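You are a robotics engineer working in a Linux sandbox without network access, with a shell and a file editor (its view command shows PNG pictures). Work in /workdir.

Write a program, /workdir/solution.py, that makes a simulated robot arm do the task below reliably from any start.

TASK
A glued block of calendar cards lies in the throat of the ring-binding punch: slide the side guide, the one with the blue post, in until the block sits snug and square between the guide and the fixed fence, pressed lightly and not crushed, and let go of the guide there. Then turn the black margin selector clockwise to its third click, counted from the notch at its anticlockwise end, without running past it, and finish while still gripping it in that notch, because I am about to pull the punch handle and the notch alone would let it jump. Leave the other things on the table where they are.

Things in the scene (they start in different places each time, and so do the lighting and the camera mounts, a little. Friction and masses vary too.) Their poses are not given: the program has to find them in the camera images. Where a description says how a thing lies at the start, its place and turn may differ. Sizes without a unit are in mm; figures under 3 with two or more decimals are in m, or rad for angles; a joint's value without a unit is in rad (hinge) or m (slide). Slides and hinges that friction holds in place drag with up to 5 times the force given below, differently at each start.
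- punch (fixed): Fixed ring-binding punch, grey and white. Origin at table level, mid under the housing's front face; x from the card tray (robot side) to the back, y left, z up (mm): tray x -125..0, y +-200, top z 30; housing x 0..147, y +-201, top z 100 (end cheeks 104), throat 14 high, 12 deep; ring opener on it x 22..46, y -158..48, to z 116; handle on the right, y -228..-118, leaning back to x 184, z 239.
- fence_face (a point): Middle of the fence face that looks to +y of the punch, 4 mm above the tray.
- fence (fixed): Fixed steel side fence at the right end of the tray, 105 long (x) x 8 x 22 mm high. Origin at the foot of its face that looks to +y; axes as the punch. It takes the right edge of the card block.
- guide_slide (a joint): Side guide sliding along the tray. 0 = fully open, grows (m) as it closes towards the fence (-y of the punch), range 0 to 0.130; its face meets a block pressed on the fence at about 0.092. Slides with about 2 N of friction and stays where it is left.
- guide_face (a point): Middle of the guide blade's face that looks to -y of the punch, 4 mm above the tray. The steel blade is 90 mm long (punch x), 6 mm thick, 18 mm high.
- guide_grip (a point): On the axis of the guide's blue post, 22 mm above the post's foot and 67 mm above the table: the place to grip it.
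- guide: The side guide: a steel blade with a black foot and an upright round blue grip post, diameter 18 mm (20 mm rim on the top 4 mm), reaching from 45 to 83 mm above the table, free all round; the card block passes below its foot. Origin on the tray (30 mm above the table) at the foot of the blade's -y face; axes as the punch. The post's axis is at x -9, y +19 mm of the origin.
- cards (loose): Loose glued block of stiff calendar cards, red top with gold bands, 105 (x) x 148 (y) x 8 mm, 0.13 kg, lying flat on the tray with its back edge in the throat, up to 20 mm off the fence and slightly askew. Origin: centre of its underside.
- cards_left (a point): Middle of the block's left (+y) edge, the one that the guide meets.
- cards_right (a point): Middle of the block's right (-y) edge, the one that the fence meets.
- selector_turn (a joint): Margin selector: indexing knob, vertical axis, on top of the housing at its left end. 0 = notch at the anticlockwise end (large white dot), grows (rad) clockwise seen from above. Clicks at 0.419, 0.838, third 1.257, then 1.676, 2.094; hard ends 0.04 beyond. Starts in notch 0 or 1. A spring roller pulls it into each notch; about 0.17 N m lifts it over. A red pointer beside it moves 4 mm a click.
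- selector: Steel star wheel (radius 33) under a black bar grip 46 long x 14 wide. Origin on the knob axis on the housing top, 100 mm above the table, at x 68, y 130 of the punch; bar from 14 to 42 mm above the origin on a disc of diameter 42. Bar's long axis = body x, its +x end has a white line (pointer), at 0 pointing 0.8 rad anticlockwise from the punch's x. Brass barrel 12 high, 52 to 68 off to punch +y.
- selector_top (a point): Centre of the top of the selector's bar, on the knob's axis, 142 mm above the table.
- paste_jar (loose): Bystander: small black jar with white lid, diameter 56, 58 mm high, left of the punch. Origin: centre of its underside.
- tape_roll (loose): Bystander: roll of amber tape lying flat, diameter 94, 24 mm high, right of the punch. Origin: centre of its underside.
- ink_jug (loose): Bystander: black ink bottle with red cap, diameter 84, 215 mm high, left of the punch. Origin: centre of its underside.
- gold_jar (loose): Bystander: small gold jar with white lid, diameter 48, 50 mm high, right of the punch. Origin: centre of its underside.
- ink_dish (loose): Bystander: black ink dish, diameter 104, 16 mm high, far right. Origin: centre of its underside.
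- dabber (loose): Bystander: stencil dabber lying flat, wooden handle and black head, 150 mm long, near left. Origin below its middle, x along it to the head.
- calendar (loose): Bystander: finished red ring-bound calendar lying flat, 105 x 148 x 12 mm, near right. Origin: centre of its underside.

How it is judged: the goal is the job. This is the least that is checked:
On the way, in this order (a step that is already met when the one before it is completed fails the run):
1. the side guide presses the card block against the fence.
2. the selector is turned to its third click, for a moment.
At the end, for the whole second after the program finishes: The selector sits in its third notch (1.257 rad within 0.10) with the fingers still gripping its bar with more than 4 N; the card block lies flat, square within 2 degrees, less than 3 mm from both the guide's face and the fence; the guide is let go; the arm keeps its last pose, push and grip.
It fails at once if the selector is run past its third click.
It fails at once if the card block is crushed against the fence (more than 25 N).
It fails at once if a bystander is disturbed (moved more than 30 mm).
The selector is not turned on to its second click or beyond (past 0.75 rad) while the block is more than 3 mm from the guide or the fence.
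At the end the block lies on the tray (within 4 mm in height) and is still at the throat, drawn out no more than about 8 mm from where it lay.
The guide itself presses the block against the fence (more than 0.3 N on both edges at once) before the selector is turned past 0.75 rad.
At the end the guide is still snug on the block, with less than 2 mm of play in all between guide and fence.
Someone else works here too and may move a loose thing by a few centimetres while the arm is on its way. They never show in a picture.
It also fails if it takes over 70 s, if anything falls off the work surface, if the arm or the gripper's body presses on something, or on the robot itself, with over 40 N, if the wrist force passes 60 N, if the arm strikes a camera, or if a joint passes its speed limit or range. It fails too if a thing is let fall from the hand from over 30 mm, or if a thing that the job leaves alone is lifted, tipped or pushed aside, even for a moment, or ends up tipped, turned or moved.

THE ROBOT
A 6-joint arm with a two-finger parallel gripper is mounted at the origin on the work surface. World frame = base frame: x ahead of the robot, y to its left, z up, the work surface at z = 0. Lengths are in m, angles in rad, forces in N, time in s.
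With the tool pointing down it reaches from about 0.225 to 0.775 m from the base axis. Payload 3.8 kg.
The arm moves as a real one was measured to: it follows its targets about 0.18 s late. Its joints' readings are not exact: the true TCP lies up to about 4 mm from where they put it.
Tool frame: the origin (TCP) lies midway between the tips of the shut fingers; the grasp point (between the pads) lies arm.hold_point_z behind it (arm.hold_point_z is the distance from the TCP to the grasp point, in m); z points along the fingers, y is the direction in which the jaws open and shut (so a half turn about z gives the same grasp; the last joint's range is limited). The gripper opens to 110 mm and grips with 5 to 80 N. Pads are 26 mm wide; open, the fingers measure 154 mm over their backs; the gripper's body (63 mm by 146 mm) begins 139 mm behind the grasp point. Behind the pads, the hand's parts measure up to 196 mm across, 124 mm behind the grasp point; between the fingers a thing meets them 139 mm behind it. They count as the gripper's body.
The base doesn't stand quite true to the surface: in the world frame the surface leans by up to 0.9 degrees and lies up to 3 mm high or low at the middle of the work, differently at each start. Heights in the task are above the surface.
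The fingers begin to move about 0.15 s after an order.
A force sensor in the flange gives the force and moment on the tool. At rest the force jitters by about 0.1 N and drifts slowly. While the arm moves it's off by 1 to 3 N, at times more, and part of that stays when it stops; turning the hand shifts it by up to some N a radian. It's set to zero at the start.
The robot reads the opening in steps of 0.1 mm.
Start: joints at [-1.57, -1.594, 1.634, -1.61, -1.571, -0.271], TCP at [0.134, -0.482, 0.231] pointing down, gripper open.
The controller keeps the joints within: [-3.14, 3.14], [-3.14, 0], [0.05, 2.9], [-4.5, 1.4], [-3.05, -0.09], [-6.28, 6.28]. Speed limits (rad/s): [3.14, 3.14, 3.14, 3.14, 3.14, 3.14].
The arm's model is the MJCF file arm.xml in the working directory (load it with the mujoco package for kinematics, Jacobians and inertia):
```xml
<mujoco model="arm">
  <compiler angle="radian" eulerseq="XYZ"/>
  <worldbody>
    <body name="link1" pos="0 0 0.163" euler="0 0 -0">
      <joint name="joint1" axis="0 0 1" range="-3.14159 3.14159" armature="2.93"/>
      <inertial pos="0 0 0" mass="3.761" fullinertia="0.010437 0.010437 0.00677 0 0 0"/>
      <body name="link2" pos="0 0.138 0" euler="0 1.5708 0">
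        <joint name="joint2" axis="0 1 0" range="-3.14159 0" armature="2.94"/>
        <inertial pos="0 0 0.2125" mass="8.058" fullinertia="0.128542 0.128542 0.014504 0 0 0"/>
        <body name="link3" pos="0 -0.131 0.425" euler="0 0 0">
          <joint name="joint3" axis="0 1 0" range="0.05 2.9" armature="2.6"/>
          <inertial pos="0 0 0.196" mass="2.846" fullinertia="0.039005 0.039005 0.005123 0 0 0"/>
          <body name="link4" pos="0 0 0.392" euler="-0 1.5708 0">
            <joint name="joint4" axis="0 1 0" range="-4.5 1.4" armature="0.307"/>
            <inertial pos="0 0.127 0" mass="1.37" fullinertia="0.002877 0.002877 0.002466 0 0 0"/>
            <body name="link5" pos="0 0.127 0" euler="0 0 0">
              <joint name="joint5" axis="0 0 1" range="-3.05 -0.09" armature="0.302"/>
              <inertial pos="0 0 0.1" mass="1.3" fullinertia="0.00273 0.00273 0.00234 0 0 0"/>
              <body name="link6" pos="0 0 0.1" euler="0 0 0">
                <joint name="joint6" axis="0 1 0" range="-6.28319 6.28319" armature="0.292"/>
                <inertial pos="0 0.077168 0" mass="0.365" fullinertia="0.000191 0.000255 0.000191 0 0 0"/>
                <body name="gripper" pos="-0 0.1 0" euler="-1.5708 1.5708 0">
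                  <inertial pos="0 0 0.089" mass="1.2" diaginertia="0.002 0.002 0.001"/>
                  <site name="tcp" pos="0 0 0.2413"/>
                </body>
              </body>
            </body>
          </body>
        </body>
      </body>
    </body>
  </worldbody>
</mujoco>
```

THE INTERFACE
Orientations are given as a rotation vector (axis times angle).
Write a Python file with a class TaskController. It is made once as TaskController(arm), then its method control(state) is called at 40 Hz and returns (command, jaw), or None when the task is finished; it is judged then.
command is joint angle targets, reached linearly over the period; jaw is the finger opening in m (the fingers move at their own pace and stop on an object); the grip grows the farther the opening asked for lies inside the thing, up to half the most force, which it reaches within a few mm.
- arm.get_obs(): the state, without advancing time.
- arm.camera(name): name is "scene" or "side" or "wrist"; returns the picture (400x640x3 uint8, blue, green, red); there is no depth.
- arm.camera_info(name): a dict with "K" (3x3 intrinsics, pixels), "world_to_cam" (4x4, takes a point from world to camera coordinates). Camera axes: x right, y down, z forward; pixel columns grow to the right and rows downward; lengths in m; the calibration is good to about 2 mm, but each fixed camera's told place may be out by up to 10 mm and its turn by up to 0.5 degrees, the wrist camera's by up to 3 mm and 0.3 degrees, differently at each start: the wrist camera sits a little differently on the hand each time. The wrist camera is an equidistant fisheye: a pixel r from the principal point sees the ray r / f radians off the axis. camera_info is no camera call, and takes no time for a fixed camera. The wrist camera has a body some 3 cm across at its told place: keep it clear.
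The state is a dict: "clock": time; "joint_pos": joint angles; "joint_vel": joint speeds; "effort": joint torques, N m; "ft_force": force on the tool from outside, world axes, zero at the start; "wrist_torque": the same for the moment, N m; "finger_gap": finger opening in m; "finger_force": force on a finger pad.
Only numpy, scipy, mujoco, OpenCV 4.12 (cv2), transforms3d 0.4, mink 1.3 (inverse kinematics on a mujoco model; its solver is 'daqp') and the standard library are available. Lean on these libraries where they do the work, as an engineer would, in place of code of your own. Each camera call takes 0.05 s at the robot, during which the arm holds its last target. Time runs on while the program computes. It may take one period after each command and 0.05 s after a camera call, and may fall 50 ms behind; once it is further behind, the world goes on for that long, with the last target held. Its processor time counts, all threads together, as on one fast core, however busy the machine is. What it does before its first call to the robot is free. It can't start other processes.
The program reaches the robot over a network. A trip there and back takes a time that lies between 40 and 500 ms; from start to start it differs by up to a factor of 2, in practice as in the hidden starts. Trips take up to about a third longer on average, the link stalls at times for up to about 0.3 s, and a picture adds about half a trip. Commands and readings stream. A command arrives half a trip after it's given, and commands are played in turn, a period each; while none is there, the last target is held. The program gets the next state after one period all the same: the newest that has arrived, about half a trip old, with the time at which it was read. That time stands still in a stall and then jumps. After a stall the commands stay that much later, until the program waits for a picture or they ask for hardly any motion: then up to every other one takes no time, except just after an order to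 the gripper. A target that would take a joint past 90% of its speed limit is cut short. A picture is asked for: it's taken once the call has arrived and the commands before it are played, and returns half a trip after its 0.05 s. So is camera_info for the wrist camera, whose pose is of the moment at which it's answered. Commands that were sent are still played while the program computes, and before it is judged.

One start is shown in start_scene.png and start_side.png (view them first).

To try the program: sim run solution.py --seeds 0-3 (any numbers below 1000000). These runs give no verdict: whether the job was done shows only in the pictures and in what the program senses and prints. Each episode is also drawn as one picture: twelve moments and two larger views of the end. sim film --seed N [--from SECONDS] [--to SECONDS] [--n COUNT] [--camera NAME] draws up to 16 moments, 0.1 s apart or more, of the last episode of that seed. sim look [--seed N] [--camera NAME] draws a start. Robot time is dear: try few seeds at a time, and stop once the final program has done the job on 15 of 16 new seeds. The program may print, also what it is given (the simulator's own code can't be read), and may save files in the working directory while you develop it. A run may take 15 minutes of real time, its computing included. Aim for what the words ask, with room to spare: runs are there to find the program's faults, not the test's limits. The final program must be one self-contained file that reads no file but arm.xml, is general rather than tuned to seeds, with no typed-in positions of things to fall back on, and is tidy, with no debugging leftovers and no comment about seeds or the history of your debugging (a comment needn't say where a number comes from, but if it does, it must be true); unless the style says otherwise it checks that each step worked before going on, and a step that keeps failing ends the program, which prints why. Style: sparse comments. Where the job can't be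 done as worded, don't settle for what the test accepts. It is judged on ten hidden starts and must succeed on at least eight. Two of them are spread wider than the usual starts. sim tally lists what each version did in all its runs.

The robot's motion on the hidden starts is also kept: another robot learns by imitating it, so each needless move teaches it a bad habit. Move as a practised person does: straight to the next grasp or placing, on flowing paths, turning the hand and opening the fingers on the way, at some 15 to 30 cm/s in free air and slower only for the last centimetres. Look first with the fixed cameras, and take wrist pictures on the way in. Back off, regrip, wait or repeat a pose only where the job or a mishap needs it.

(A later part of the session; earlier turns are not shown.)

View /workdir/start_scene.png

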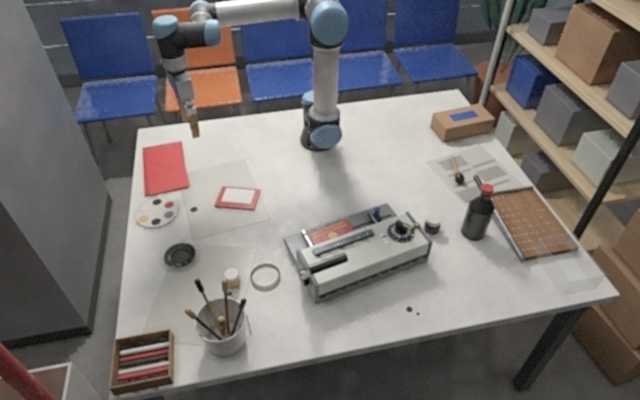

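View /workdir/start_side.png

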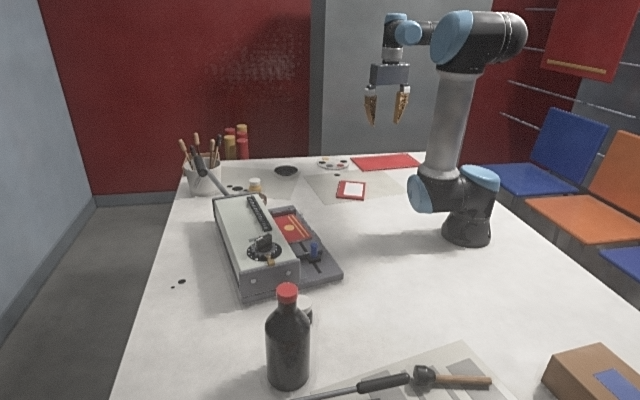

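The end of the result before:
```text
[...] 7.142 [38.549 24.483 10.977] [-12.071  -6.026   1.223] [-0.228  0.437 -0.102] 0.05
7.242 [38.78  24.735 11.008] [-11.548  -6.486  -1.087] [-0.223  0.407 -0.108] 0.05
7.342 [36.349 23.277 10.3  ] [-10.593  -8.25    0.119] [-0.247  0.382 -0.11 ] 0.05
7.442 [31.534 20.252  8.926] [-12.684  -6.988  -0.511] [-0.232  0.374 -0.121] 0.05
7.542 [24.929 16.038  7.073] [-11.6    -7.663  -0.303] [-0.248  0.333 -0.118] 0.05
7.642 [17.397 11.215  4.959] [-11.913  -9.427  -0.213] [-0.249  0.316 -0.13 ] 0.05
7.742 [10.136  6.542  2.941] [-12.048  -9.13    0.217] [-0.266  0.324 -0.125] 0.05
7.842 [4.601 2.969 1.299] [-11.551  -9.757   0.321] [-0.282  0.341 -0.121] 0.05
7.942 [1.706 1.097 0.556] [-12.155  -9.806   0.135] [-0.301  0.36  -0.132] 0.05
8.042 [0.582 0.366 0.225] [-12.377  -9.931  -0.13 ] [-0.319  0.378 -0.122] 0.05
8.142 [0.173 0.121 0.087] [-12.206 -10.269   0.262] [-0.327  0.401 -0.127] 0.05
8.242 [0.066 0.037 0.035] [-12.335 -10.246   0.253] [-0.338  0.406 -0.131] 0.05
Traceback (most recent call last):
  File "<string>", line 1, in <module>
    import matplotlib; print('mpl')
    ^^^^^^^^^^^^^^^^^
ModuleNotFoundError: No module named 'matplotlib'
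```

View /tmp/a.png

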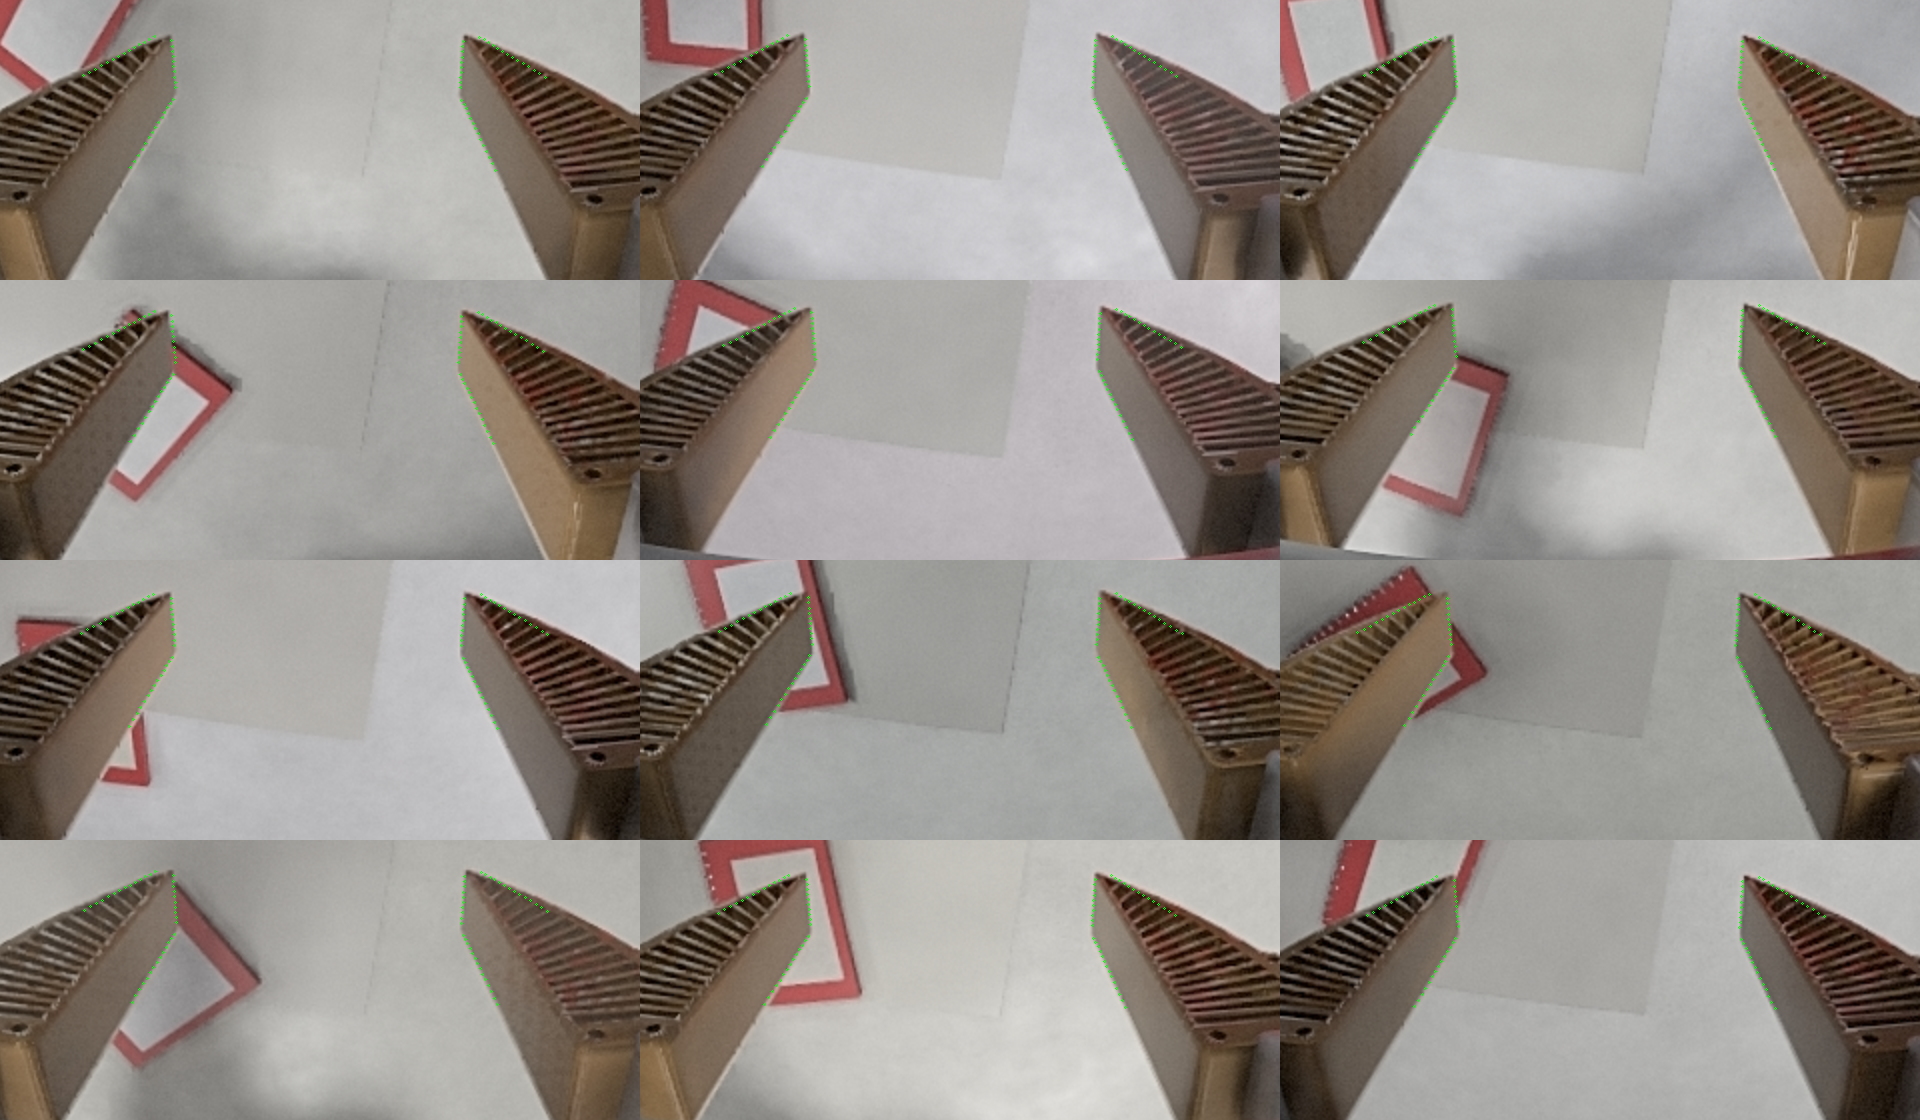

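```bash
cd /workdir; cat > solution.py <<'E'
"""Close the punch's side guide on the card block, then turn the selector to its third click and hold it."""
import cv2
import mink
import mujoco
import numpy as np
from scipy.interpolate import BSpline
from scipy.optimize import least_squares
from scipy.spatial.transform import Rotation, Slerp

cv2.setNumThreads(1)
DT = 0.025

# Geometry in the punch's own frame (m, rad).
FENCE_Y = -0.130
CARD_WIDTH, CARD_TOP = 0.148, 0.038
POST_X, POST_TOP, POST_DIAMETER = -0.071, 0.083, 0.020
SNUG_POST_Y = FENCE_Y + CARD_WIDTH + 0.019
KNOB = np.array([0.068, 0.130])
BAR_TOP, BAR_WIDTH = 0.142, 0.014
BAR_ZERO, CLICK = 0.8, 0.419
GOAL = 3 * CLICK

# Fingertip heights above the table (m), openings (m) and forces (N).
LOOK_Z, POST_GRIP_Z, BAR_GRIP_Z, CROSS_Z = 0.145, 0.056, 0.120, 0.170
JAW_OPEN = 0.044
PRESS, PUSH_LIMIT = 5.0, 19.0

HAND_DOWN = np.diag([-1.0, 1.0, -1.0])


class StepFailed(Exception):
    pass


def rot_z(angle):
    return Rotation.from_rotvec([0, 0, angle]).as_matrix()


def pose(position, rotation=np.eye(3)):
    T = np.eye(4)
    T[:3, :3], T[:3, 3] = rotation, position
    return T


def apply(T, points):
    return np.asarray(points) @ T[:3, :3].T + T[:3, 3]


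def grid(x0, x1, y0, y1, cell):
    return np.meshgrid(np.arange(x0, x1 + 1e-9, cell), np.arange(y0, y1 + 1e-9, cell))


def line(a, b, normal, count):
    """Edge samples (point, normal towards the brighter side, tangent) between two points in mm."""
    points = np.linspace(a, b, count) / 1000
    return np.stack([points, np.tile(normal, (count, 1)), np.gradient(points, axis=0)], axis=1)


def punch_outline():
    angle = np.radians(np.linspace(115, 425, 48))
    radial = np.c_[np.cos(angle), np.sin(angle), 0 * angle]
    dial = np.r_[KNOB, 0.1015] + 0.044 * radial
    return np.vstack([
        np.stack([dial, radial, np.gradient(dial, axis=0)], axis=1),
        line((0, -180, 98), (0, 180, 98), (1, 0, 0), 40),              # housing front
        line((5, 189.3, 100), (130, 189.3, 100), (0, -1, 0), 14),      # cheeks
        line((5, -189, 100), (130, -189, 100), (0, 1, 0), 14),
        line((46, -150, 111), (46, 40, 111), (1, 0, 0), 20),           # ring opener
        line((-120, 200, 29), (-20, 200, 29), (0, 1, 0), 12),          # tray
        line((-120, -200, 30), (-20, -200, 30), (0, -1, 0), 12),
        line((-125.5, -190, 29), (-125.5, 190, 29), (-1, 0, 0), 30),
        line((-61, 145, 31), (-61, 175, 31), (1, 0, 0), 8),            # slot
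        line((-71, 145, 31), (-71, 175, 31), (-1, 0, 0), 8)])


def finger_outline(gap):
    half = 500 * gap
    return np.vstack([edge for s in (1, -1) for edge in (
        line((-9, s * half, 0), (10, s * half, 0), (0, -s, 0), 10),
        line((13, s * half, -5), (13, s * half, -60), (1, 0, 0), 14),
        line((-13, s * (half + 3), -8), (-13, s * (half + 21), -50), (-1, 0, 0), 14))])


def locate_punch(views):
    """Rough punch pose: housing and card templates matched in rectified fixed-camera pictures."""
    cell, size = 0.005, 220
    x, y = grid(0.005, 0.14, -0.195, 0.195, cell)
    dark = (np.hypot(x - KNOB[0], y - KNOB[1]) < 0.044) | ((abs(x - 0.034) < 0.013) & (abs(y + 0.055) < 0.103))
    housing = cv2.GaussianBlur(np.float32(~dark), (0, 0), 1)
    x, y = grid(-0.135, 0, -0.195, 0.195, cell)
    cards = cv2.GaussianBlur(np.float32((x > -0.095) & (abs(y + 0.046) < CARD_WIDTH / 2)), (0, 0), 1.5)
    layers = []
    for image, info in views:
        blue, green, red = cv2.split(np.float32(cv2.GaussianBlur(image, (0, 0), 0.8)))
        P = info["K"] @ info["world_to_cam"][:3]
        redness = np.clip(red - blue - 15, 0, 30) + 0.01 * green
        layers += [(green, P, housing, (0.005, -0.195, 0.105), 1 / 3),
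                   (redness, P, cards, (-0.135, -0.195, CARD_TOP), 1 / 6)]
    best, found = 0.35, None
    for yaw in np.radians(np.arange(-51, 52, 3)):
        R = rot_z(yaw)
        corner = [0.5, 0, 0] - R @ [1, 1, 0] * size * cell / 2 + R @ [0, 0.195, 0]
        score = 0
        for channel, P, template, origin, weight in layers:
            H = P @ np.vstack([np.c_[R[:, :2] * cell, corner + R @ origin], [0, 0, 1]])
            plan = cv2.warpPerspective(channel, H, (size, size), borderMode=cv2.BORDER_REPLICATE,
                                       flags=cv2.INTER_LINEAR | cv2.WARP_INVERSE_MAP)
            score = score + weight * cv2.matchTemplate(plan, template, cv2.TM_CCOEFF_NORMED)
        _, peak, _, (i, j) = cv2.minMaxLoc(score)
        if peak > best:
            best, found = peak, pose(corner + R @ [i * cell, j * cell, 0], R)
    return found


class WristView:
    """A fisheye picture, addressed by points of the frame that `to_cam` takes to the camera."""

    def __init__(self, image, K, to_cam):
        self.blue, self.green, self.red = cv2.split(np.float32(image))
        self.K, self.to_cam = K, to_cam

    def project(self, points):
        c = apply(self.to_cam, points)
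        r = np.hypot(c[..., 0], c[..., 1]) + 1e-12
        return c[..., :2] * (self.K[0, 0] * np.arctan2(r, c[..., 2]) / r)[..., None] + self.K[:2, 2]

    def sample(self, channel, points):
        return cv2.remap(channel, np.float32(self.project(points)), None, cv2.INTER_LINEAR,
                         borderMode=cv2.BORDER_REPLICATE)

    def edges(self, channel, outline, reach):
        """Offset of the steepest rise along each normal, and whether it is distinct."""
        steps = np.arange(-reach, reach + 1e-9, 0.0003)
        profile = self.sample(channel, outline[:, :1] + outline[:, 1:2] * steps[:, None])
        slope = np.gradient(cv2.GaussianBlur(profile, (13, 1), 2), axis=1)
        return steps[slope.argmax(1)], slope.max(1) > 1.5

    def align(self, channel, outline, reaches, spread):
        """Fit the frame to the outline's edges. Returns the correction and the share of edges that agree."""
        total = np.eye(4)
        x = np.zeros(6)
        start = self.to_cam

        def shift(x):
            return pose(x[:3], Rotation.from_rotvec(x[3:]).as_matrix())

        for reach in reaches:
            offset, seen = self.edges(channel, outline, reach)
            hits = outline[:, 0] + outline[:, 1] * offset[:, None]
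            pixels = self.project(hits)
            along = self.project(hits + 0.1 * outline[:, 2]) - pixels
            across = along[:, ::-1] * [1, -1] * (seen / np.hypot(*along.T))[:, None]
            self.to_cam = start

            def residual(x):
                miss = self.project(apply(shift(x), outline[:, 0])) - pixels
                return np.r_[(miss * across).sum(1), x / spread]

            x = least_squares(residual, x, loss="cauchy", f_scale=200 * reach, x_scale=0.01, ftol=1e-4).x
            total = shift(x)
            self.to_cam = start @ total
        offset, seen = self.edges(channel, outline, 0.004)
        return total, np.mean(seen & (abs(offset) < 0.0013))

    def find_post(self):
        """Centre of the post's top, by matching its blue silhouette along the slot."""
        cell, half, radius = 0.0005, 0.022, POST_DIAMETER / 2
        x, y = grid(POST_X - 0.03, POST_X + 0.03, -0.02, 0.17, cell)
        blueness = (self.blue - self.red) / (self.blue + self.red + 20)
        plan = self.sample(blueness, np.dstack([x, y, 0 * x + POST_TOP]))
        _, peak, _, (i, j) = cv2.minMaxLoc(cv2.blur(plan, (25, 25)))
        plan = np.clip(plan, 0.3 * peak, 0.7 * peak)
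        eye = np.linalg.inv(self.to_cam)[:3, 3]
        u, v = grid(-half, half, -half, half, cell)
        silhouette = np.hypot(u, v) < radius
        for drop in np.linspace(0, 0.036, 7):
            k = drop / (eye[2] - POST_TOP + drop)
            silhouette |= np.hypot(u - k * (eye[0] - x[j, i]), v - k * (eye[1] - y[j, i])) < 0.009 * (1 - k)
        _, score, _, (i, j) = cv2.minMaxLoc(cv2.matchTemplate(plan, np.float32(silhouette), cv2.TM_CCOEFF_NORMED))
        return np.array([x[j, i], y[j, i]]) + half if score > 0.65 else None

    def selector_turn(self):
        """Selector angle from the white line on its bar, or None if no line shows."""
        turns = np.arange(-0.2, 2.3, 0.01)
        angle, r = (BAR_ZERO - turns)[:, None], np.linspace(0.007, 0.021, 15)

        def stripe(side):
            x, y = r * np.cos(angle) - side * np.sin(angle), r * np.sin(angle) + side * np.cos(angle)
            return self.sample(self.green, np.dstack([KNOB[0] + x, KNOB[1] + y, 0 * x + BAR_TOP]))

        middle = (stripe(-0.0007) + stripe(0.0007)) / 2
        contrast = np.mean(middle - np.maximum(stripe(-0.004), stripe(0.004)), axis=1)
        return turns[contrast > 0.8 * contrast.max()].mean() if contrast.max() > 15 else None

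    def card_edge(self):
        """Gap to the fence and skew of the block's right edge, or None if it isn't near the fence."""
        edge = line((-80, FENCE_Y, 1000 * CARD_TOP), (-15, FENCE_Y, 1000 * CARD_TOP), (0, 1, 0), 30)
        edge[:, 0, 1] = FENCE_Y
        offset, seen = self.edges(self.red - self.green, edge, 0.025)
        seen &= abs(offset - np.median(offset)) < 0.003
        if seen.sum() < 10:
            return None
        return np.median(offset[seen]), np.polyfit(edge[seen, 0, 0], offset[seen], 1)[0]


class TaskController:
    def __init__(self, arm):
        self.arm = arm
        model = mujoco.MjModel.from_xml_path("arm.xml")
        self.commanded, self.measured = mink.Configuration(model), mink.Configuration(model)
        self.ik_task = mink.FrameTask("tcp", "site", position_cost=1.0, orientation_cost=0.3)
        self.outline = punch_outline()
        self.jaw = 0.11
        self.rests = []
        self.steps = self.run()

    def control(self, state):
        self.state = state
        try:
            next(self.steps)
        except StopIteration:
            return None
        except StepFailed as reason:
            print(f"Stopped: {reason}")
            return None
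        return self.commanded.q, self.jaw

    # Sensing

    def hand(self):
        self.measured.update(self.state["joint_pos"])
        return self.measured.get_transform_frame_to_world("tcp", "site").as_matrix()

    def tip(self):
        return apply(np.linalg.inv(self.punch), self.hand()[:3, 3])

    def look(self, reaches=(0.006, 0.003)):
        """A wrist picture aligned with the punch, the correction to the punch's pose, and the fit's quality."""
        image = self.arm.camera("wrist")
        self.state = self.arm.get_obs()
        view = WristView(image, self.K, self.mount @ np.linalg.inv(self.hand()) @ self.punch)
        return view, *view.align(view.green, self.outline, reaches, [1, 1, 0.004, 0.006, 0.006, 1])

    def tare(self, ticks):
        """Zero the force. Its offset turns with the hand, so fit that part over all rests so far."""
        readings = []
        for _ in range(ticks):
            yield
            readings.append(self.state["ft_force"])
        self.rests.append((self.hand()[:3, :3], np.mean(readings, axis=0)))
        R0, f0 = self.rests[-1]
        self.turning_bias = np.linalg.lstsq(np.vstack([R - R0 for R, _ in self.rests]),
                                            np.hstack([f - f0 for _, f in self.rests]), rcond=0.1)[0]

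    def force(self):
        R0, f0 = self.rests[-1]
        return (self.state["ft_force"] - f0 - (self.hand()[:3, :3] - R0) @ self.turning_bias) @ self.punch[:3, :3]

    # Motion, in the punch's frame

    def target(self):
        return np.linalg.inv(self.punch) @ self.commanded.get_transform_frame_to_world("tcp", "site").as_matrix()

    def command(self, position, rotation):
        self.ik_task.set_target(mink.SE3.from_matrix(self.punch @ pose(position, rotation)))
        for _ in range(2):
            velocity = mink.solve_ik(self.commanded, [self.ik_task], DT, "daqp", damping=1e-4)
            self.commanded.integrate_inplace(velocity, DT)
        if np.linalg.norm(self.target()[:3, 3] - position) > 0.005:
            raise StepFailed("the punch is out of reach")

    def travel(self, corners, yaw, speed, turn_within=(0, 0.85)):
        """One flowing move that rounds the corners, turning the hand over a share of the way."""
        start = self.target()
        points = np.vstack([start[:3, 3], corners])
        order = min(2, len(points) - 1)
        knots = np.r_[[0] * order, np.linspace(0, 1, len(points) - order + 1), [1] * order]
        path = BSpline(knots, points, order)(np.linspace(0, 1, 200))
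        length = np.r_[0, np.cumsum(np.linalg.norm(np.diff(path, axis=0), axis=1))]
        turn = Slerp([0, 1], Rotation.from_matrix([start[:3, :3], rot_z(yaw) @ HAND_DOWN]))
        for share in self.ease(length[-1] / speed, 0.6):
            u = np.interp(share, turn_within, [0, 1])
            self.command([np.interp(share * length[-1], length, axis) for axis in path.T],
                         turn(np.clip(u * u * (3 - 2 * u), 0, 1)).as_matrix())
            yield

    @staticmethod
    def ease(cruise, ramp):
        """Progress from 0 to 1, tick by tick, with smooth ramps at both ends."""
        speed = np.convolve(np.ones(int(cruise / DT) + 1), np.hanning(int(ramp / DT) + 2)[1:-1])
        return np.cumsum(speed) / speed.sum()

    def settle(self, tolerance):
        for _ in range(60):
            if np.linalg.norm(self.tip() - self.target()[:3, 3]) < tolerance:
                return
            yield
        raise StepFailed("the arm did not reach its target")

    def give_way(self, axes):
        """One tick's retreat from the force on the hand, along the chosen axes."""
        force = self.force()
        return np.clip(0.00015 * (force - np.clip(force, -1.5, 1.5)), -0.004, 0.004) * DT * axes

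    def grip(self, width, squeeze, axes):
        """Close on a thing of this width while centring on it. Returns whether it is held."""
        yield from self.settle(0.001)
        self.jaw = width - squeeze
        yield from self.tare(6)
        target, held = self.target(), 0
        for _ in range(80):
            target[:3, 3] += self.give_way(axes)
            self.command(target[:3, 3], target[:3, :3])
            yield
            held = held + 1 if self.holds(width) else 0
            if held == 4:
                return True
        return False

    def holds(self, width):
        return self.state["finger_force"] > 4.5 and abs(self.state["finger_gap"] - width) < 0.004

    # The job

    def run(self):
        yield from self.survey()
        post, turn = yield from self.approach()
        yield from self.close_guide(post)
        yield from self.set_selector(turn)

    def survey(self):
        self.commanded.update(self.state["joint_pos"])
        self.rests.append((self.hand()[:3, :3], self.state["ft_force"]))
        for _ in range(3):
            self.punch = locate_punch([(self.arm.camera(n), self.arm.camera_info(n)) for n in ("scene", "side")])
            if self.punch is not None:
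                break
            yield
        else:
            raise StepFailed("the fixed cameras do not show the punch")
        # The open fingers show where the wrist camera really sits on the hand.
        info = self.arm.camera_info("wrist")
        self.K, self.mount = info["K"], info["world_to_cam"] @ self.hand()
        view = WristView(self.arm.camera("wrist"), self.K, self.mount)
        _, agreement = view.align(view.blue, finger_outline(self.state["finger_gap"]), (0.007, 0.003), [0.003] * 6)
        if agreement > 0.6:
            self.mount = view.to_cam

    def approach(self):
        """Come in over the guide; measure the punch, the post and the selector from there."""
        self.jaw = JAW_OPEN
        yield from self.travel([[POST_X, SNUG_POST_Y + 0.05, LOOK_Z]], 0, 0.29)
        yield from self.settle(0.003)
        for _ in range(3):
            view, correction, agreement = self.look((0.028, 0.012, 0.005, 0.003))
            post, turn = view.find_post(), view.selector_turn()
            if agreement > 0.55 and post is not None and turn is not None:
                self.punch = self.punch @ correction
                return post, CLICK * round(turn / CLICK)
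            yield
        raise StepFailed("the wrist camera does not show the punch, the post and the selector clearly")

    def close_guide(self, post):
        corners = [[*post, POST_TOP + 0.025], [*post, POST_TOP], [*post, POST_GRIP_Z]]
        yield from self.travel(corners, 0, 0.15, (0, 0.6))
        if not (yield from self.grip(POST_DIAMETER, 0.003, [1, 0, 1])):
            raise StepFailed("the fingers did not get hold of the guide's post")
        yield from self.slide()
        self.jaw = JAW_OPEN
        for _ in range(4):
            yield
        view, _, _ = self.look()
        print("edge", view.card_edge(), view.find_post())
        for _ in range(60):
            if self.state["finger_gap"] > POST_DIAMETER + 0.006:
                return
            yield
        raise StepFailed("the fingers did not let go of the guide")

    def slide(self):
        """Slide the guide to just short of snug, then creep on until the fence pushes back."""
        position, creep = self.target()[:3, 3], 0.004
        start, stop = position[1], min(position[1], SNUG_POST_Y + 0.003)
        pushes = []
        for share in self.ease((start - stop) / 0.06, 0.5):
            position += self.give_way([1, 0, 1])
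            position[1] = start + share * (stop - start)
            self.command(position, HAND_DOWN)
            yield
            pushes.append(self.force()[1])
            if np.mean(pushes[-2:]) > PUSH_LIMIT:
                break
        drag = np.median(pushes[len(pushes) // 2:])
        for _ in range(240):
            if np.mean(pushes[-3:]) > min(drag + PRESS, PUSH_LIMIT):
                position[1] = self.tip()[1]
                self.command(position, HAND_DOWN)
                for _ in range(8):
                    yield
                return
            position += self.give_way([1, 0, 1])
            # The target never gets far ahead of the last reading, even when the link stalls.
            if position[1] > self.tip()[1] - 0.0012:
                position[1] -= creep * DT
            self.command(position, HAND_DOWN)
            yield
            pushes.append(self.force()[1])
        raise StepFailed("the guide met no block")

    def set_selector(self, turn):
        here = self.target()[:2, 3]
        corners = [[*here, POST_TOP + 0.05], [*(here + KNOB) / 2, CROSS_Z], [*KNOB, CROSS_Z], [*KNOB, BAR_GRIP_Z]]
        yield from self.travel(corners, BAR_ZERO - turn, 0.2, (0.12, 0.75))
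        if not (yield from self.grip(BAR_WIDTH, 0.008, [1, 1, 1])):
            raise StepFailed("the fingers did not get hold of the selector's bar")
        position = self.target()[:3, 3]
        for share in np.r_[self.ease((GOAL - turn) / 0.8, 0.6), np.ones(10)]:
            position += self.give_way([1, 1, 1])
            self.command(position, rot_z(BAR_ZERO - turn - share * (GOAL - turn)) @ HAND_DOWN)
            yield
        view, _, _ = self.look()
        print("final", view.selector_turn(), self.holds(BAR_WIDTH))
E
cat > devtail.py <<'E'

import pickle as _pk
_Base=TaskController
class _Arm:
    def __init__(s,a): s.a=a; s.pics=[]
    def camera(s,n):
        im=s.a.camera(n); s.pics.append((n,im,s.a.camera_info(n) if n!='wrist' else None)); return im
    def __getattr__(s,k): return getattr(s.a,k)
class TaskController(_Base):
    def __init__(s,arm):
        super().__init__(_Arm(arm)); s.log=[]; s.views=[]
    def look(s,*a):
        v,c,g=super().look(*a); s.views.append(dict(im=s.arm.pics[-1][1],K=s.K,C=v.to_cam,corr=c,agree=g,t=s.state['clock'],punch=s.punch.copy()))
        k=np.r_[KNOB,.12]
        print('look t%.2f agree %.2f knobshift'%(s.state['clock'],g),((apply(c,k)-k)*1000).round(1),(Rotation.from_matrix(c[:3,:3]).as_rotvec()*1000).round())
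        return v,c,g
    def control(s,st):
        r=super().control(st)
        g=s.steps;nm=[]
        while g is not None and hasattr(g,'gi_code'): nm.append(g.gi_code.co_name); g=g.gi_yieldfrom
        if getattr(s,'punch',None) is not None:
            H=np.linalg.inv(s.punch)@s.hand()
            s.log.append(dict(st=st,ph='/'.join(nm[1:]),tip=H[:3,3],yaw=np.arctan2(-H[1,0],-H[0,0]),cmd=s.target()[:3,3],f=s.force() if hasattr(s,'turning_bias') else np.zeros(3),jaw=s.jaw))
        if r is None:
            name='data/r_%.6f.pkl'%s.arm.pics[0][2]['world_to_cam'][0][3]
            _pk.dump(dict(log=s.log,views=s.views,pics=s.arm.pics,punch=s.punch),open(name,'wb')); print('FILE',name)
        return r
E
cat > go.sh <<'E'
cat solution.py devtail.py $2 > dev.py
sim run dev.py --seeds $1 > /tmp/out.txt 2>&1
awk '/^seed [0-9]+:/{s=$2; sub(":","",s)} /FILE/{system("mv " $2 " data/r" s ".pkl")}' /tmp/out.txt
grep -v -e FILE -e printed: /tmp/out.txt
E
cat > show.py <<'E'
import pickle,sys,numpy as np
np.set_printoptions(precision=1,suppress=True,linewidth=200,floatmode='fixed')
d=pickle.load(open(f'data/r{sys.argv[1]}.pkl','rb'));a,b,k=float(sys.argv[2]),float(sys.argv[3]),int(sys.argv[4])
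for l in d['log'][::k]:
    s=l['st']
    if a<=s['clock']<=b: print('%.2f'%s['clock'],l['ph'].split('/')[-1],l['tip']*1000,(l['cmd']-l['tip'])*1000,'F',l['f'],'turn %.3f tz %.3f gap %.1f ff %.1f'%(.8-l['yaw'],s['wrist_torque'][2],s['finger_gap']*1000,s['finger_force']))
E
sh go.sh 0; python show.py 0 4.5 30 3
```

```text
seed 0: ran (8.47 s, 0.11 s of it while the program computed)
  peaks (forces smoothed over 0.04 s; joint_speed as a share of its limit): {'wrist_N': 1.22, 'joint_speed': 0.24}
    look t3.66 agree 0.92 knobshift [ 4.4 -5.   1.6] [13. -4. 18.]
    Stopped: the fingers did not get hold of the guide's post
seed 0 drawn, picture: /workdir/pics/film_17_0.png
1 run
4.56 travel [-69.0 106.1  86.8] [  0.0   0.4 -26.0] F [0.0 0.0 0.0] turn 0.801 tz -0.081 gap 44.0 ff 0.0
4.62 travel [-69.0 106.3  78.2] [ -0.0   0.2 -20.7] F [0.0 0.0 0.0] turn 0.800 tz -0.087 gap 44.0 ff 0.0
4.70 travel [-69.0 106.4  70.0] [  0.0   0.1 -13.8] F [0.0 0.0 0.0] turn 0.800 tz -0.079 gap 44.0 ff 0.0
4.78 travel [-69.1 106.5  63.4] [ 0.1  0.0 -7.4] F [0.0 0.0 0.0] turn 0.800 tz -0.064 gap 44.0 ff 0.0
4.85 settle [-69.1 106.5  60.0] [ 0.1  0.0 -4.0] F [0.0 0.0 0.0] turn 0.800 tz -0.071 gap 44.0 ff 0.0
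4.93 settle [-69.1 106.5  57.6] [ 0.1  0.0 -1.6] F [0.0 0.0 0.0] turn 0.800 tz -0.078 gap 44.0 ff 0.0
5.00 tare [-69.1 106.5  56.8] [ 0.1  0.0 -0.8] F [0.0 0.0 0.0] turn 0.800 tz -0.076 gap 44.0 ff 0.0
5.08 tare [-69.0 106.5  56.3] [ 0.0  0.0 -0.3] F [0.0 0.0 0.0] turn 0.800 tz -0.086 gap 44.0 ff 0.0
5.15 grip [-69.0 106.5  56.1] [ 0.0  0.0 -0.1] F [-0.2  0.0  0.0] turn 0.800 tz -0.083 gap 44.0 ff 0.0
5.23 grip [-69.0 106.5  56.1] [ 0.0 -0.0 -0.1] F [ 0.1 -0.2  0.6] turn 0.800 tz -0.077 gap 32.5 ff 0.0
5.31 grip [-69.0 106.5  56.0] [ 0.0  0.0 -0.0] F [-0.0 -0.1  0.0] turn 0.800 tz -0.080 gap 20.1 ff 0.0
5.38 grip [-69.0 106.5  56.0] [-0.0  0.0 -0.0] F [ 0.3 -0.2  0.5] turn 0.800 tz -0.084 gap 17.7 ff 0.9
5.46 grip [-69.0 106.4  56.0] [-0.0  0.1 -0.0] F [-0.1 -0.9  0.3] turn 0.800 tz -0.078 gap 17.1 ff 1.6
5.53 grip [-69.0 106.4  56.0] [-0.0  0.1 -0.0] F [ 0.0 -0.6 -0.0] turn 0.800 tz -0.074 gap 17.1 ff 1.9
5.61 grip [-69.0 106.4  56.0] [-0.0  0.1 -0.0] F [ 0.2 -0.3  0.6] turn 0.800 tz -0.076 gap 17.0 ff 1.9
5.68 grip [-69.0 106.4  56.0] [-0.0  0.1 -0.0] F [ 0.2 -0.5  0.6] turn 0.800 tz -0.079 gap 17.0 ff 1.9
5.76 grip [-69.0 106.4  56.0] [-0.0  0.1 -0.0] F [ 0.1 -0.5  0.2] turn 0.800 tz -0.074 gap 17.0 ff 1.9
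5.83 grip [-69.0 106.4  56.0] [-0.0  0.1 -0.0] F [-0.0 -0.4  0.2] turn 0.800 tz -0.096 gap 17.0 ff 1.9
5.91 grip [-69.0 106.4  56.0] [-0.0  0.1 -0.0] F [-0.1 -0.3  0.2] turn 0.800 tz -0.083 gap 17.0 ff 1.9
5.97 grip [-69.0 106.4  56.0] [-0.0  0.1 -0.0] F [-0.1 -0.4  0.5] turn 0.800 tz -0.081 gap 17.0 ff 1.9
6.06 grip [-69.0 106.4  56.0] [-0.0  0.1 -0.0] F [ 0.1 -0.5  0.4] turn 0.800 tz -0.089 gap 17.0 ff 1.9
6.13 grip [-69.0 106.4  56.0] [-0.0  0.1 -0.0] F [-0.1 -0.6  0.4] turn 0.800 tz -0.073 gap 17.0 ff 1.9
6.21 grip [-69.0 106.4  56.0] [-0.0  0.1 -0.0] F [-0.1 -0.5  0.2] turn 0.800 tz -0.078 gap 17.0 ff 1.9
6.28 grip [-69.0 106.4  56.0] [-0.0  0.1 -0.0] F [ 0.0 -0.5  0.6] turn 0.800 tz -0.085 gap 17.0 ff 1.9
6.35 grip [-69.0 106.4  56.0] [-0.0  0.1 -0.0] F [ 0.1 -0.3  0.6] turn 0.800 tz -0.082 gap 17.0 ff 1.9
6.42 grip [-69.0 106.4  56.0] [-0.0  0.1 -0.0] F [-0.1 -0.6  0.0] turn 0.800 tz -0.076 gap 17.0 ff 1.9
6.51 grip [-69.0 106.4  56.0] [-0.0  0.1 -0.0] F [-0.2 -0.7  0.4] turn 0.800 tz -0.084 gap 17.0 ff 1.9
6.58 grip [-69.0 106.4  56.0] [-0.0  0.1 -0.0] F [-0.1 -0.5  0.2] turn 0.800 tz -0.076 gap 17.0 ff 1.9
6.66 grip [-69.0 106.4  56.0] [-0.0  0.1 -0.0] F [-0.1 -0.3  0.5] turn 0.800 tz -0.081 gap 17.0 ff 1.9
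6.73 grip [-69.0 106.4  56.0] [-0.0  0.1 -0.0] F [ 0.2 -0.6  0.7] turn 0.800 tz -0.084 gap 17.0 ff 1.9
6.81 grip [-69.0 106.4  56.0] [-0.0  0.1 -0.0] F [ 0.3 -0.8  0.3] turn 0.800 tz -0.057 gap 17.0 ff 1.9
6.88 grip [-69.0 106.4  56.0] [-0.0  0.1 -0.0] F [-0.2 -0.5  0.3] turn 0.800 tz -0.068 gap 17.0 ff 1.9
6.96 grip [-69.0 106.4  56.0] [-0.0  0.1 -0.0] F [-0.1 -0.4  0.2] turn 0.800 tz -0.057 gap 17.0 ff 1.9
7.03 grip [-69.0 106.4  56.0] [-0.0  0.1 -0.0] F [ 0.2 -0.9  0.4] turn 0.800 tz -0.087 gap 17.0 ff 1.9
7.11 grip [-69.0 106.4  56.0] [-0.0  0.1 -0.0] F [-0.2 -0.3  0.2] turn 0.800 tz -0.076 gap 17.0 ff 1.9
```

```bash
cd /workdir; sed -i 's/self.grip(POST_DIAMETER, 0.003/self.grip(POST_DIAMETER, 0.008/; s/self.grip(BAR_WIDTH, 0.008/self.grip(BAR_WIDTH, 0.012/; s/and abs(self.state\["finger_gap"\] - width) < 0.004/and 0.001 < self.state["finger_gap"] < width + 0.003/' solution.py; sh go.sh 0; python show.py 0 5.1 30 3
```

```text
seed 0: ran (14.32 s, 0.11 s of it while the program computed)
  peaks (forces smoothed over 0.04 s; joint_speed as a share of its limit): {'wrist_N': 9.54, 'joint_speed': 0.24}
    look t3.66 agree 0.92 knobshift [ 4.4 -5.   1.6] [13. -4. 18.]
    Stopped: the guide met no block
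seed 0 drawn, picture: /workdir/pics/film_18_0.png
1 run
5.15 grip [-69.0 106.5  56.1] [ 0.0  0.0 -0.1] F [-0.2  0.0  0.0] turn 0.800 tz -0.083 gap 44.0 ff 0.0
5.23 grip [-69.0 106.5  56.1] [ 0.0 -0.0 -0.1] F [ 0.1 -0.2  0.6] turn 0.800 tz -0.077 gap 32.5 ff 0.0
5.31 grip [-69.0 106.5  56.0] [ 0.0  0.0 -0.0] F [ 0.1 -1.5 -0.1] turn 0.800 tz -0.078 gap 16.4 ff 5.5
5.38 slide [-69.0 106.4  56.0] [-0.0  0.1 -0.0] F [ 0.2 -0.4  0.7] turn 0.800 tz -0.083 gap 14.8 ff 40.0
5.46 slide [-69.0 106.4  56.0] [-0.0 -0.1 -0.0] F [-0.3 -0.9  0.5] turn 0.800 tz -0.076 gap 14.8 ff 40.0
5.53 slide [-69.0 106.4  56.0] [-0.0 -0.8 -0.0] F [-0.1 -0.6  0.2] turn 0.800 tz -0.073 gap 14.8 ff 40.0
5.61 slide [-69.0 106.3  56.0] [-0.0 -2.5 -0.0] F [0.1 0.1 0.8] turn 0.800 tz -0.070 gap 14.8 ff 40.0
5.68 slide [-69.0 106.2  56.0] [-0.0 -5.4 -0.0] F [0.4 2.5 0.8] turn 0.800 tz -0.083 gap 14.8 ff 40.0
5.76 slide [-69.0 105.9  56.0] [-0.0 -9.1 -0.0] F [0.8 8.0 0.2] turn 0.800 tz -0.083 gap 14.8 ff 40.0
5.83 slide [-69.0 104.3  56.1] [ -0.0 -11.8  -0.1] F [ 1.2  8.1 -0.4] turn 0.799 tz -0.114 gap 14.8 ff 40.0
5.91 slide [-68.9 101.5  56.1] [ -0.1 -13.5  -0.1] F [ 1.6  8.1 -0.3] turn 0.799 tz -0.101 gap 14.8 ff 40.0
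5.97 slide [-68.9  98.4  56.1] [ -0.1 -14.8  -0.1] F [1.9 8.1 0.0] turn 0.799 tz -0.093 gap 14.8 ff 40.0
6.06 slide [-68.8  93.9  56.1] [ -0.1 -14.7  -0.1] F [ 2.5  8.4 -0.7] turn 0.799 tz -0.097 gap 14.8 ff 40.0
6.13 slide [-68.8  89.6  56.1] [ -0.2 -14.9  -0.1] F [ 2.3  7.9 -0.9] turn 0.799 tz -0.082 gap 14.8 ff 40.0
6.21 slide [-68.7  85.3  56.1] [ -0.2 -15.0  -0.1] F [ 2.9  7.7 -1.0] turn 0.799 tz -0.086 gap 14.8 ff 40.0
6.28 slide [-68.7  81.3  56.1] [ -0.3 -15.5  -0.1] F [ 3.2  8.2 -1.0] turn 0.799 tz -0.097 gap 14.8 ff 40.0
6.35 slide [-68.6  76.9  56.1] [ -0.3 -15.5  -0.1] F [ 3.9  8.2 -0.7] turn 0.799 tz -0.095 gap 14.8 ff 40.0
6.42 slide [-68.5  72.5  56.2] [ -0.4 -15.5  -0.2] F [ 3.8  8.0 -2.0] turn 0.799 tz -0.093 gap 14.8 ff 40.0
6.51 slide [-68.5  67.6  56.2] [ -0.4 -15.0  -0.2] F [ 3.8  7.7 -1.6] turn 0.799 tz -0.102 gap 14.8 ff 40.0
6.58 slide [-68.4  63.6  56.2] [ -0.4 -15.4  -0.2] F [ 4.7  8.0 -1.7] turn 0.799 tz -0.095 gap 14.8 ff 40.0
6.66 slide [-68.3  58.7  56.2] [ -0.5 -14.1  -0.2] F [ 6.1  8.6 -1.4] turn 0.799 tz -0.102 gap 14.8 ff 40.0
6.73 slide [-68.3  54.3  56.2] [ -0.5 -12.4  -0.2] F [ 5.8  7.8 -1.2] turn 0.799 tz -0.103 gap 14.8 ff 40.0
6.81 slide [-68.2  50.2  56.2] [-0.5 -9.7 -0.2] F [ 6.1  7.4 -1.6] turn 0.799 tz -0.078 gap 14.8 ff 40.0
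6.88 slide [-68.1  46.7  56.2] [-0.5 -6.7 -0.2] F [ 6.1  8.0 -0.8] turn 0.799 tz -0.084 gap 14.8 ff 40.0
6.96 slide [-68.1  44.2  56.2] [-0.5 -4.2 -0.3] F [ 5.5  8.0 -1.0] turn 0.799 tz -0.080 gap 14.8 ff 40.0
7.03 slide [-68.1  42.6  56.3] [-0.5 -2.6 -0.3] F [ 6.0  7.5 -1.0] turn 0.799 tz -0.114 gap 14.8 ff 40.0
7.11 slide [-68.0  41.7  56.3] [-0.5 -1.7 -0.3] F [ 4.9  8.6 -0.7] turn 0.799 tz -0.107 gap 14.8 ff 40.0
7.18 slide [-68.0  41.3  56.2] [-0.4 -1.3 -0.3] F [ 4.6  8.7 -0.2] turn 0.799 tz -0.108 gap 14.8 ff 40.0
7.26 slide [-68.0  41.2  56.3] [-0.4 -1.3 -0.3] F [ 4.4  8.6 -0.0] turn 0.799 tz -0.096 gap 14.8 ff 40.0
7.33 slide [-68.0  41.1  56.3] [-0.4 -1.2 -0.3] F [ 4.2  8.8 -0.0] turn 0.799 tz -0.100 gap 14.8 ff 40.0
7.41 slide [-68.0  41.1  56.2] [-0.4 -1.3 -0.3] F [3.7 8.5 0.6] turn 0.799 tz -0.100 gap 14.8 ff 40.0
7.47 slide [-68.0  41.0  56.2] [-0.4 -1.2 -0.3] F [3.9 8.7 0.4] turn 0.799 tz -0.110 gap 14.8 ff 40.0
7.56 slide [-68.0  41.0  56.2] [-0.4 -1.3 -0.3] F [3.7 8.5 0.9] turn 0.799 tz -0.096 gap 14.8 ff 40.0
7.63 slide [-68.0  40.9  56.2] [-0.3 -1.2 -0.2] F [3.3 8.6 1.3] turn 0.799 tz -0.107 gap 14.8 ff 40.0
7.71 slide [-67.9  40.8  56.2] [-0.3 -1.2 -0.3] F [2.9 8.6 1.3] turn 0.799 tz -0.115 gap 14.8 ff 40.0
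7.78 slide [-67.9  40.8  56.2] [-0.3 -1.3 -0.3] F [3.0 8.8 0.8] turn 0.799 tz -0.097 gap 14.8 ff 40.0
7.86 slide [-67.9  40.7  56.2] [-0.3 -1.2 -0.2] F [2.6 8.5 1.5] turn 0.799 tz -0.100 gap 14.8 ff 40.0
7.93 slide [-67.9  40.7  56.2] [-0.3 -1.3 -0.2] F [2.8 8.8 1.5] turn 0.799 tz -0.090 gap 14.8 ff 40.0
8.00 slide [-67.9  40.6  56.2] [-0.3 -1.2 -0.2] F [2.4 8.9 1.7] turn 0.799 tz -0.086 gap 14.8 ff 40.0
8.07 slide [-67.9  40.6  56.2] [-0.3 -1.3 -0.2] F [2.6 9.0 1.8] turn 0.799 tz -0.094 gap 14.8 ff 40.0
8.16 slide [-67.9  40.5  56.2] [-0.3 -1.2 -0.2] F [2.3 8.7 1.9] turn 0.799 tz -0.097 gap 14.8 ff 40.0
8.23 slide [-67.9  40.5  56.2] [-0.3 -1.3 -0.2] F [2.4 8.8 2.1] turn 0.799 tz -0.093 gap 14.8 ff 40.0
8.30 slide [-67.9  40.4  56.2] [-0.3 -1.2 -0.2] F [2.3 8.8 1.7] turn 0.799 tz -0.088 gap 14.8 ff 40.0
8.38 slide [-67.9  40.3  56.2] [-0.3 -1.2 -0.2] F [1.8 8.9 2.0] turn 0.799 tz -0.097 gap 14.8 ff 40.0
8.46 slide [-67.9  40.3  56.2] [-0.3 -1.3 -0.2] F [2.0 8.8 2.1] turn 0.799 tz -0.093 gap 14.8 ff 40.0
8.53 slide [-67.9  40.2  56.2] [-0.3 -1.2 -0.2] F [1.8 8.8 2.1] turn 0.799 tz -0.092 gap 14.8 ff 40.0
8.61 slide [-67.9  40.2  56.2] [-0.3 -1.3 -0.2] F [1.8 8.4 2.0] turn 0.799 tz -0.086 gap 14.8 ff 40.0
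8.68 slide [-67.9  40.1  56.2] [-0.3 -1.2 -0.2] F [1.7 8.6 1.7] turn 0.799 tz -0.099 gap 14.8 ff 40.0
8.76 slide [-67.9  40.1  56.2] [-0.3 -1.3 -0.2] F [2.0 8.8 1.9] turn 0.799 tz -0.095 gap 14.8 ff 40.0
8.83 slide [-67.9  40.0  56.2] [-0.3 -1.3 -0.2] F [1.8 8.4 1.8] turn 0.799 tz -0.101 gap 14.8 ff 40.0
8.91 slide [-67.9  39.9  56.2] [-0.3 -1.2 -0.2] F [1.8 8.3 1.9] turn 0.799 tz -0.084 gap 14.8 ff 40.0
8.98 slide [-67.9  39.9  56.2] [-0.3 -1.3 -0.2] F [1.6 8.3 2.0] turn 0.799 tz -0.093 gap 14.8 ff 40.0
9.06 slide [-67.9  39.8  56.2] [-0.3 -1.2 -0.2] F [1.7 8.6 1.7] turn 0.799 tz -0.086 gap 14.8 ff 40.0
9.13 slide [-67.9  39.7  56.2] [-0.3 -1.2 -0.2] F [1.7 8.5 1.8] turn 0.799 tz -0.090 gap 14.8 ff 40.0
9.21 slide [-67.9  39.7  56.2] [-0.3 -1.2 -0.2] F [1.5 8.2 1.6] turn 0.799 tz -0.088 gap 14.8 ff 40.0
9.28 slide [-67.9  39.6  56.2] [-0.3 -1.2 -0.2] F [1.8 8.4 1.8] turn 0.799 tz -0.101 gap 14.8 ff 40.0
9.36 slide [-67.9  39.6  56.3] [-0.3 -1.3 -0.2] F [1.7 8.7 1.5] turn 0.799 tz -0.105 gap 14.8 ff 40.0
9.43 slide [-67.9  39.5  56.3] [-0.3 -1.2 -0.2] F [2.0 8.2 1.7] turn 0.799 tz -0.077 gap 14.8 ff 40.0
9.45 slide [-67.9  39.5  56.3] [-0.3 -1.2 -0.2] F [1.8 8.4 1.4] turn 0.799 tz -0.090 gap 14.8 ff 40.0
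9.58 slide [-67.9  39.4  56.3] [-0.2 -1.2 -0.2] F [1.8 8.3 1.6] turn 0.799 tz -0.098 gap 14.8 ff 40.0
9.66 slide [-67.9  39.4  56.2] [-0.2 -1.3 -0.2] F [1.8 8.0 1.5] turn 0.799 tz -0.104 gap 14.8 ff 40.0
9.73 slide [-67.9  39.3  56.2] [-0.2 -1.2 -0.2] F [1.6 8.5 1.5] turn 0.799 tz -0.093 gap 14.8 ff 40.0
9.80 slide [-67.9  39.3  56.3] [-0.2 -1.3 -0.2] F [1.7 8.5 1.4] turn 0.799 tz -0.105 gap 14.8 ff 40.0
9.88 slide [-67.9  39.2  56.3] [-0.2 -1.3 -0.2] F [1.8 8.0 1.4] turn 0.799 tz -0.103 gap 14.8 ff 40.0
9.95 slide [-67.9  39.1  56.3] [-0.2 -1.2 -0.2] F [1.8 8.3 2.0] turn 0.799 tz -0.089 gap 14.8 ff 40.0
10.03 slide [-67.9  39.1  56.3] [-0.2 -1.3 -0.2] F [1.8 8.3 1.5] turn 0.799 tz -0.099 gap 14.8 ff 40.0
10.11 slide [-67.9  39.0  56.3] [-0.2 -1.2 -0.2] F [1.3 8.4 1.9] turn 0.799 tz -0.100 gap 14.8 ff 40.0
10.18 slide [-67.9  39.0  56.3] [-0.2 -1.3 -0.2] F [1.9 8.2 1.8] turn 0.799 tz -0.096 gap 14.8 ff 40.0
10.26 slide [-67.9  38.9  56.3] [-0.2 -1.2 -0.2] F [1.4 8.4 1.7] turn 0.799 tz -0.090 gap 14.8 ff 40.0
10.32 slide [-67.9  38.9  56.3] [-0.2 -1.3 -0.2] F [1.5 8.4 2.0] turn 0.799 tz -0.094 gap 14.8 ff 40.0
10.41 slide [-67.9  38.8  56.3] [-0.2 -1.3 -0.2] F [1.4 8.2 1.7] turn 0.799 tz -0.092 gap 14.8 ff 40.0
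10.48 slide [-67.9  38.7  56.3] [-0.2 -1.2 -0.2] F [1.9 8.3 1.7] turn 0.799 tz -0.084 gap 14.8 ff 40.0
10.56 slide [-67.9  38.7  56.3] [-0.2 -1.3 -0.2] F [1.4 8.4 1.9] turn 0.799 tz -0.102 gap 14.8 ff 40.0
10.62 slide [-67.9  38.6  56.3] [-0.2 -1.2 -0.2] F [1.5 8.3 1.8] turn 0.799 tz -0.095 gap 14.8 ff 40.0
10.71 slide [-67.9  38.6  56.3] [-0.2 -1.3 -0.2] F [1.6 8.2 1.4] turn 0.799 tz -0.088 gap 14.8 ff 40.0
10.78 slide [-67.9  38.5  56.3] [-0.2 -1.2 -0.2] F [1.8 8.5 1.6] turn 0.799 tz -0.082 gap 14.8 ff 40.0
10.86 slide [-67.8  38.4  56.3] [-0.2 -1.2 -0.2] F [1.8 8.3 1.8] turn 0.799 tz -0.085 gap 14.8 ff 40.0
10.93 slide [-67.9  38.4  56.3] [-0.2 -1.3 -0.2] F [1.9 8.2 1.4] turn 0.799 tz -0.096 gap 14.8 ff 40.0
11.01 slide [-67.9  38.3  56.3] [-0.2 -1.2 -0.2] F [1.7 8.4 1.5] turn 0.799 tz -0.101 gap 14.8 ff 40.0
11.08 slide [-67.8  38.3  56.3] [-0.2 -1.3 -0.2] F [1.8 8.1 1.3] turn 0.799 tz -0.111 gap 14.8 ff 40.0
11.16 slide [-67.8  38.2  56.3] [-0.2 -1.2 -0.2] F [1.3 8.3 1.6] turn 0.799 tz -0.087 gap 14.8 ff 40.0
11.23 slide [-67.8  38.1  56.3] [-0.2 -1.2 -0.2] F [1.7 8.6 1.4] turn 0.799 tz -0.099 gap 14.8 ff 40.0
11.31 slide [-67.8  38.1  56.3] [-0.2 -1.3 -0.2] F [1.4 8.3 1.2] turn 0.799 tz -0.104 gap 14.8 ff 40.0
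11.38 slide [-67.8  38.0  56.3] [-0.2 -1.2 -0.2] F [1.2 8.2 1.4] turn 0.799 tz -0.110 gap 14.8 ff 40.0
11.46 slide [-67.8  38.0  56.3] [-0.2 -1.3 -0.2] F [1.9 8.2 1.6] turn 0.799 tz -0.099 gap 14.8 ff 40.0
11.53 slide [-67.8  37.9  56.3] [-0.2 -1.2 -0.2] F [1.3 8.2 1.9] turn 0.799 tz -0.100 gap 14.8 ff 40.0
11.60 slide [-67.8  37.9  56.3] [-0.2 -1.3 -0.2] F [1.3 8.3 1.4] turn 0.799 tz -0.088 gap 14.8 ff 40.0
11.68 slide [-67.8  37.8  56.3] [-0.2 -1.2 -0.2] F [1.6 8.6 1.7] turn 0.799 tz -0.096 gap 14.8 ff 40.0
11.76 slide [-67.8  37.7  56.3] [-0.2 -1.2 -0.2] F [1.5 8.5 1.5] turn 0.799 tz -0.103 gap 14.8 ff 40.0
11.83 slide [-67.8  37.7  56.3] [-0.2 -1.3 -0.2] F [1.5 8.4 1.2] turn 0.799 tz -0.092 gap 14.8 ff 40.0
11.91 slide [-67.8  37.6  56.3] [-0.2 -1.2 -0.2] F [1.5 8.2 1.7] turn 0.799 tz -0.096 gap 14.8 ff 40.0
11.98 slide [-67.8  37.6  56.3] [-0.2 -1.3 -0.2] F [1.9 8.4 1.5] turn 0.799 tz -0.085 gap 14.8 ff 40.0
12.05 slide [-67.8  37.5  56.3] [-0.2 -1.2 -0.2] F [1.4 8.3 1.2] turn 0.799 tz -0.104 gap 14.8 ff 40.0
12.12 slide [-67.8  37.5  56.3] [-0.2 -1.3 -0.2] F [1.8 8.2 1.4] turn 0.799 tz -0.088 gap 14.8 ff 40.0
12.21 slide [-67.8  37.4  56.3] [-0.2 -1.2 -0.2] F [1.3 8.3 1.6] turn 0.799 tz -0.096 gap 14.8 ff 40.0
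12.28 slide [-67.8  37.3  56.3] [-0.2 -1.2 -0.2] F [1.7 8.3 1.2] turn 0.799 tz -0.091 gap 14.8 ff 40.0
12.35 slide [-67.8  37.3  56.3] [-0.2 -1.2 -0.2] F [1.8 8.4 1.2] turn 0.799 tz -0.092 gap 14.8 ff 40.0
12.43 slide [-67.8  37.2  56.3] [-0.2 -1.2 -0.2] F [1.3 8.6 1.4] turn 0.799 tz -0.093 gap 14.8 ff 40.0
12.50 slide [-67.8  37.2  56.3] [-0.2 -1.3 -0.2] F [1.8 8.4 1.6] turn 0.799 tz -0.102 gap 14.8 ff 40.0
12.58 slide [-67.8  37.1  56.3] [-0.2 -1.2 -0.2] F [1.7 8.5 1.3] turn 0.799 tz -0.104 gap 14.8 ff 40.0
12.66 slide [-67.8  37.1  56.3] [-0.2 -1.3 -0.2] F [2.0 8.8 1.9] turn 0.799 tz -0.101 gap 14.8 ff 40.0
12.73 slide [-67.8  37.0  56.3] [-0.2 -1.2 -0.2] F [1.2 8.6 1.3] turn 0.799 tz -0.084 gap 14.8 ff 40.0
12.81 slide [-67.8  36.9  56.3] [-0.2 -1.2 -0.2] F [2.0 9.2 1.4] turn 0.799 tz -0.099 gap 14.8 ff 40.0
12.88 slide [-67.8  36.9  56.3] [-0.2 -1.3 -0.2] F [1.7 8.6 1.5] turn 0.799 tz -0.105 gap 14.8 ff 40.0
12.96 slide [-67.8  36.8  56.3] [-0.2 -1.2 -0.2] F [1.9 8.5 1.6] turn 0.799 tz -0.098 gap 14.8 ff 40.0
```

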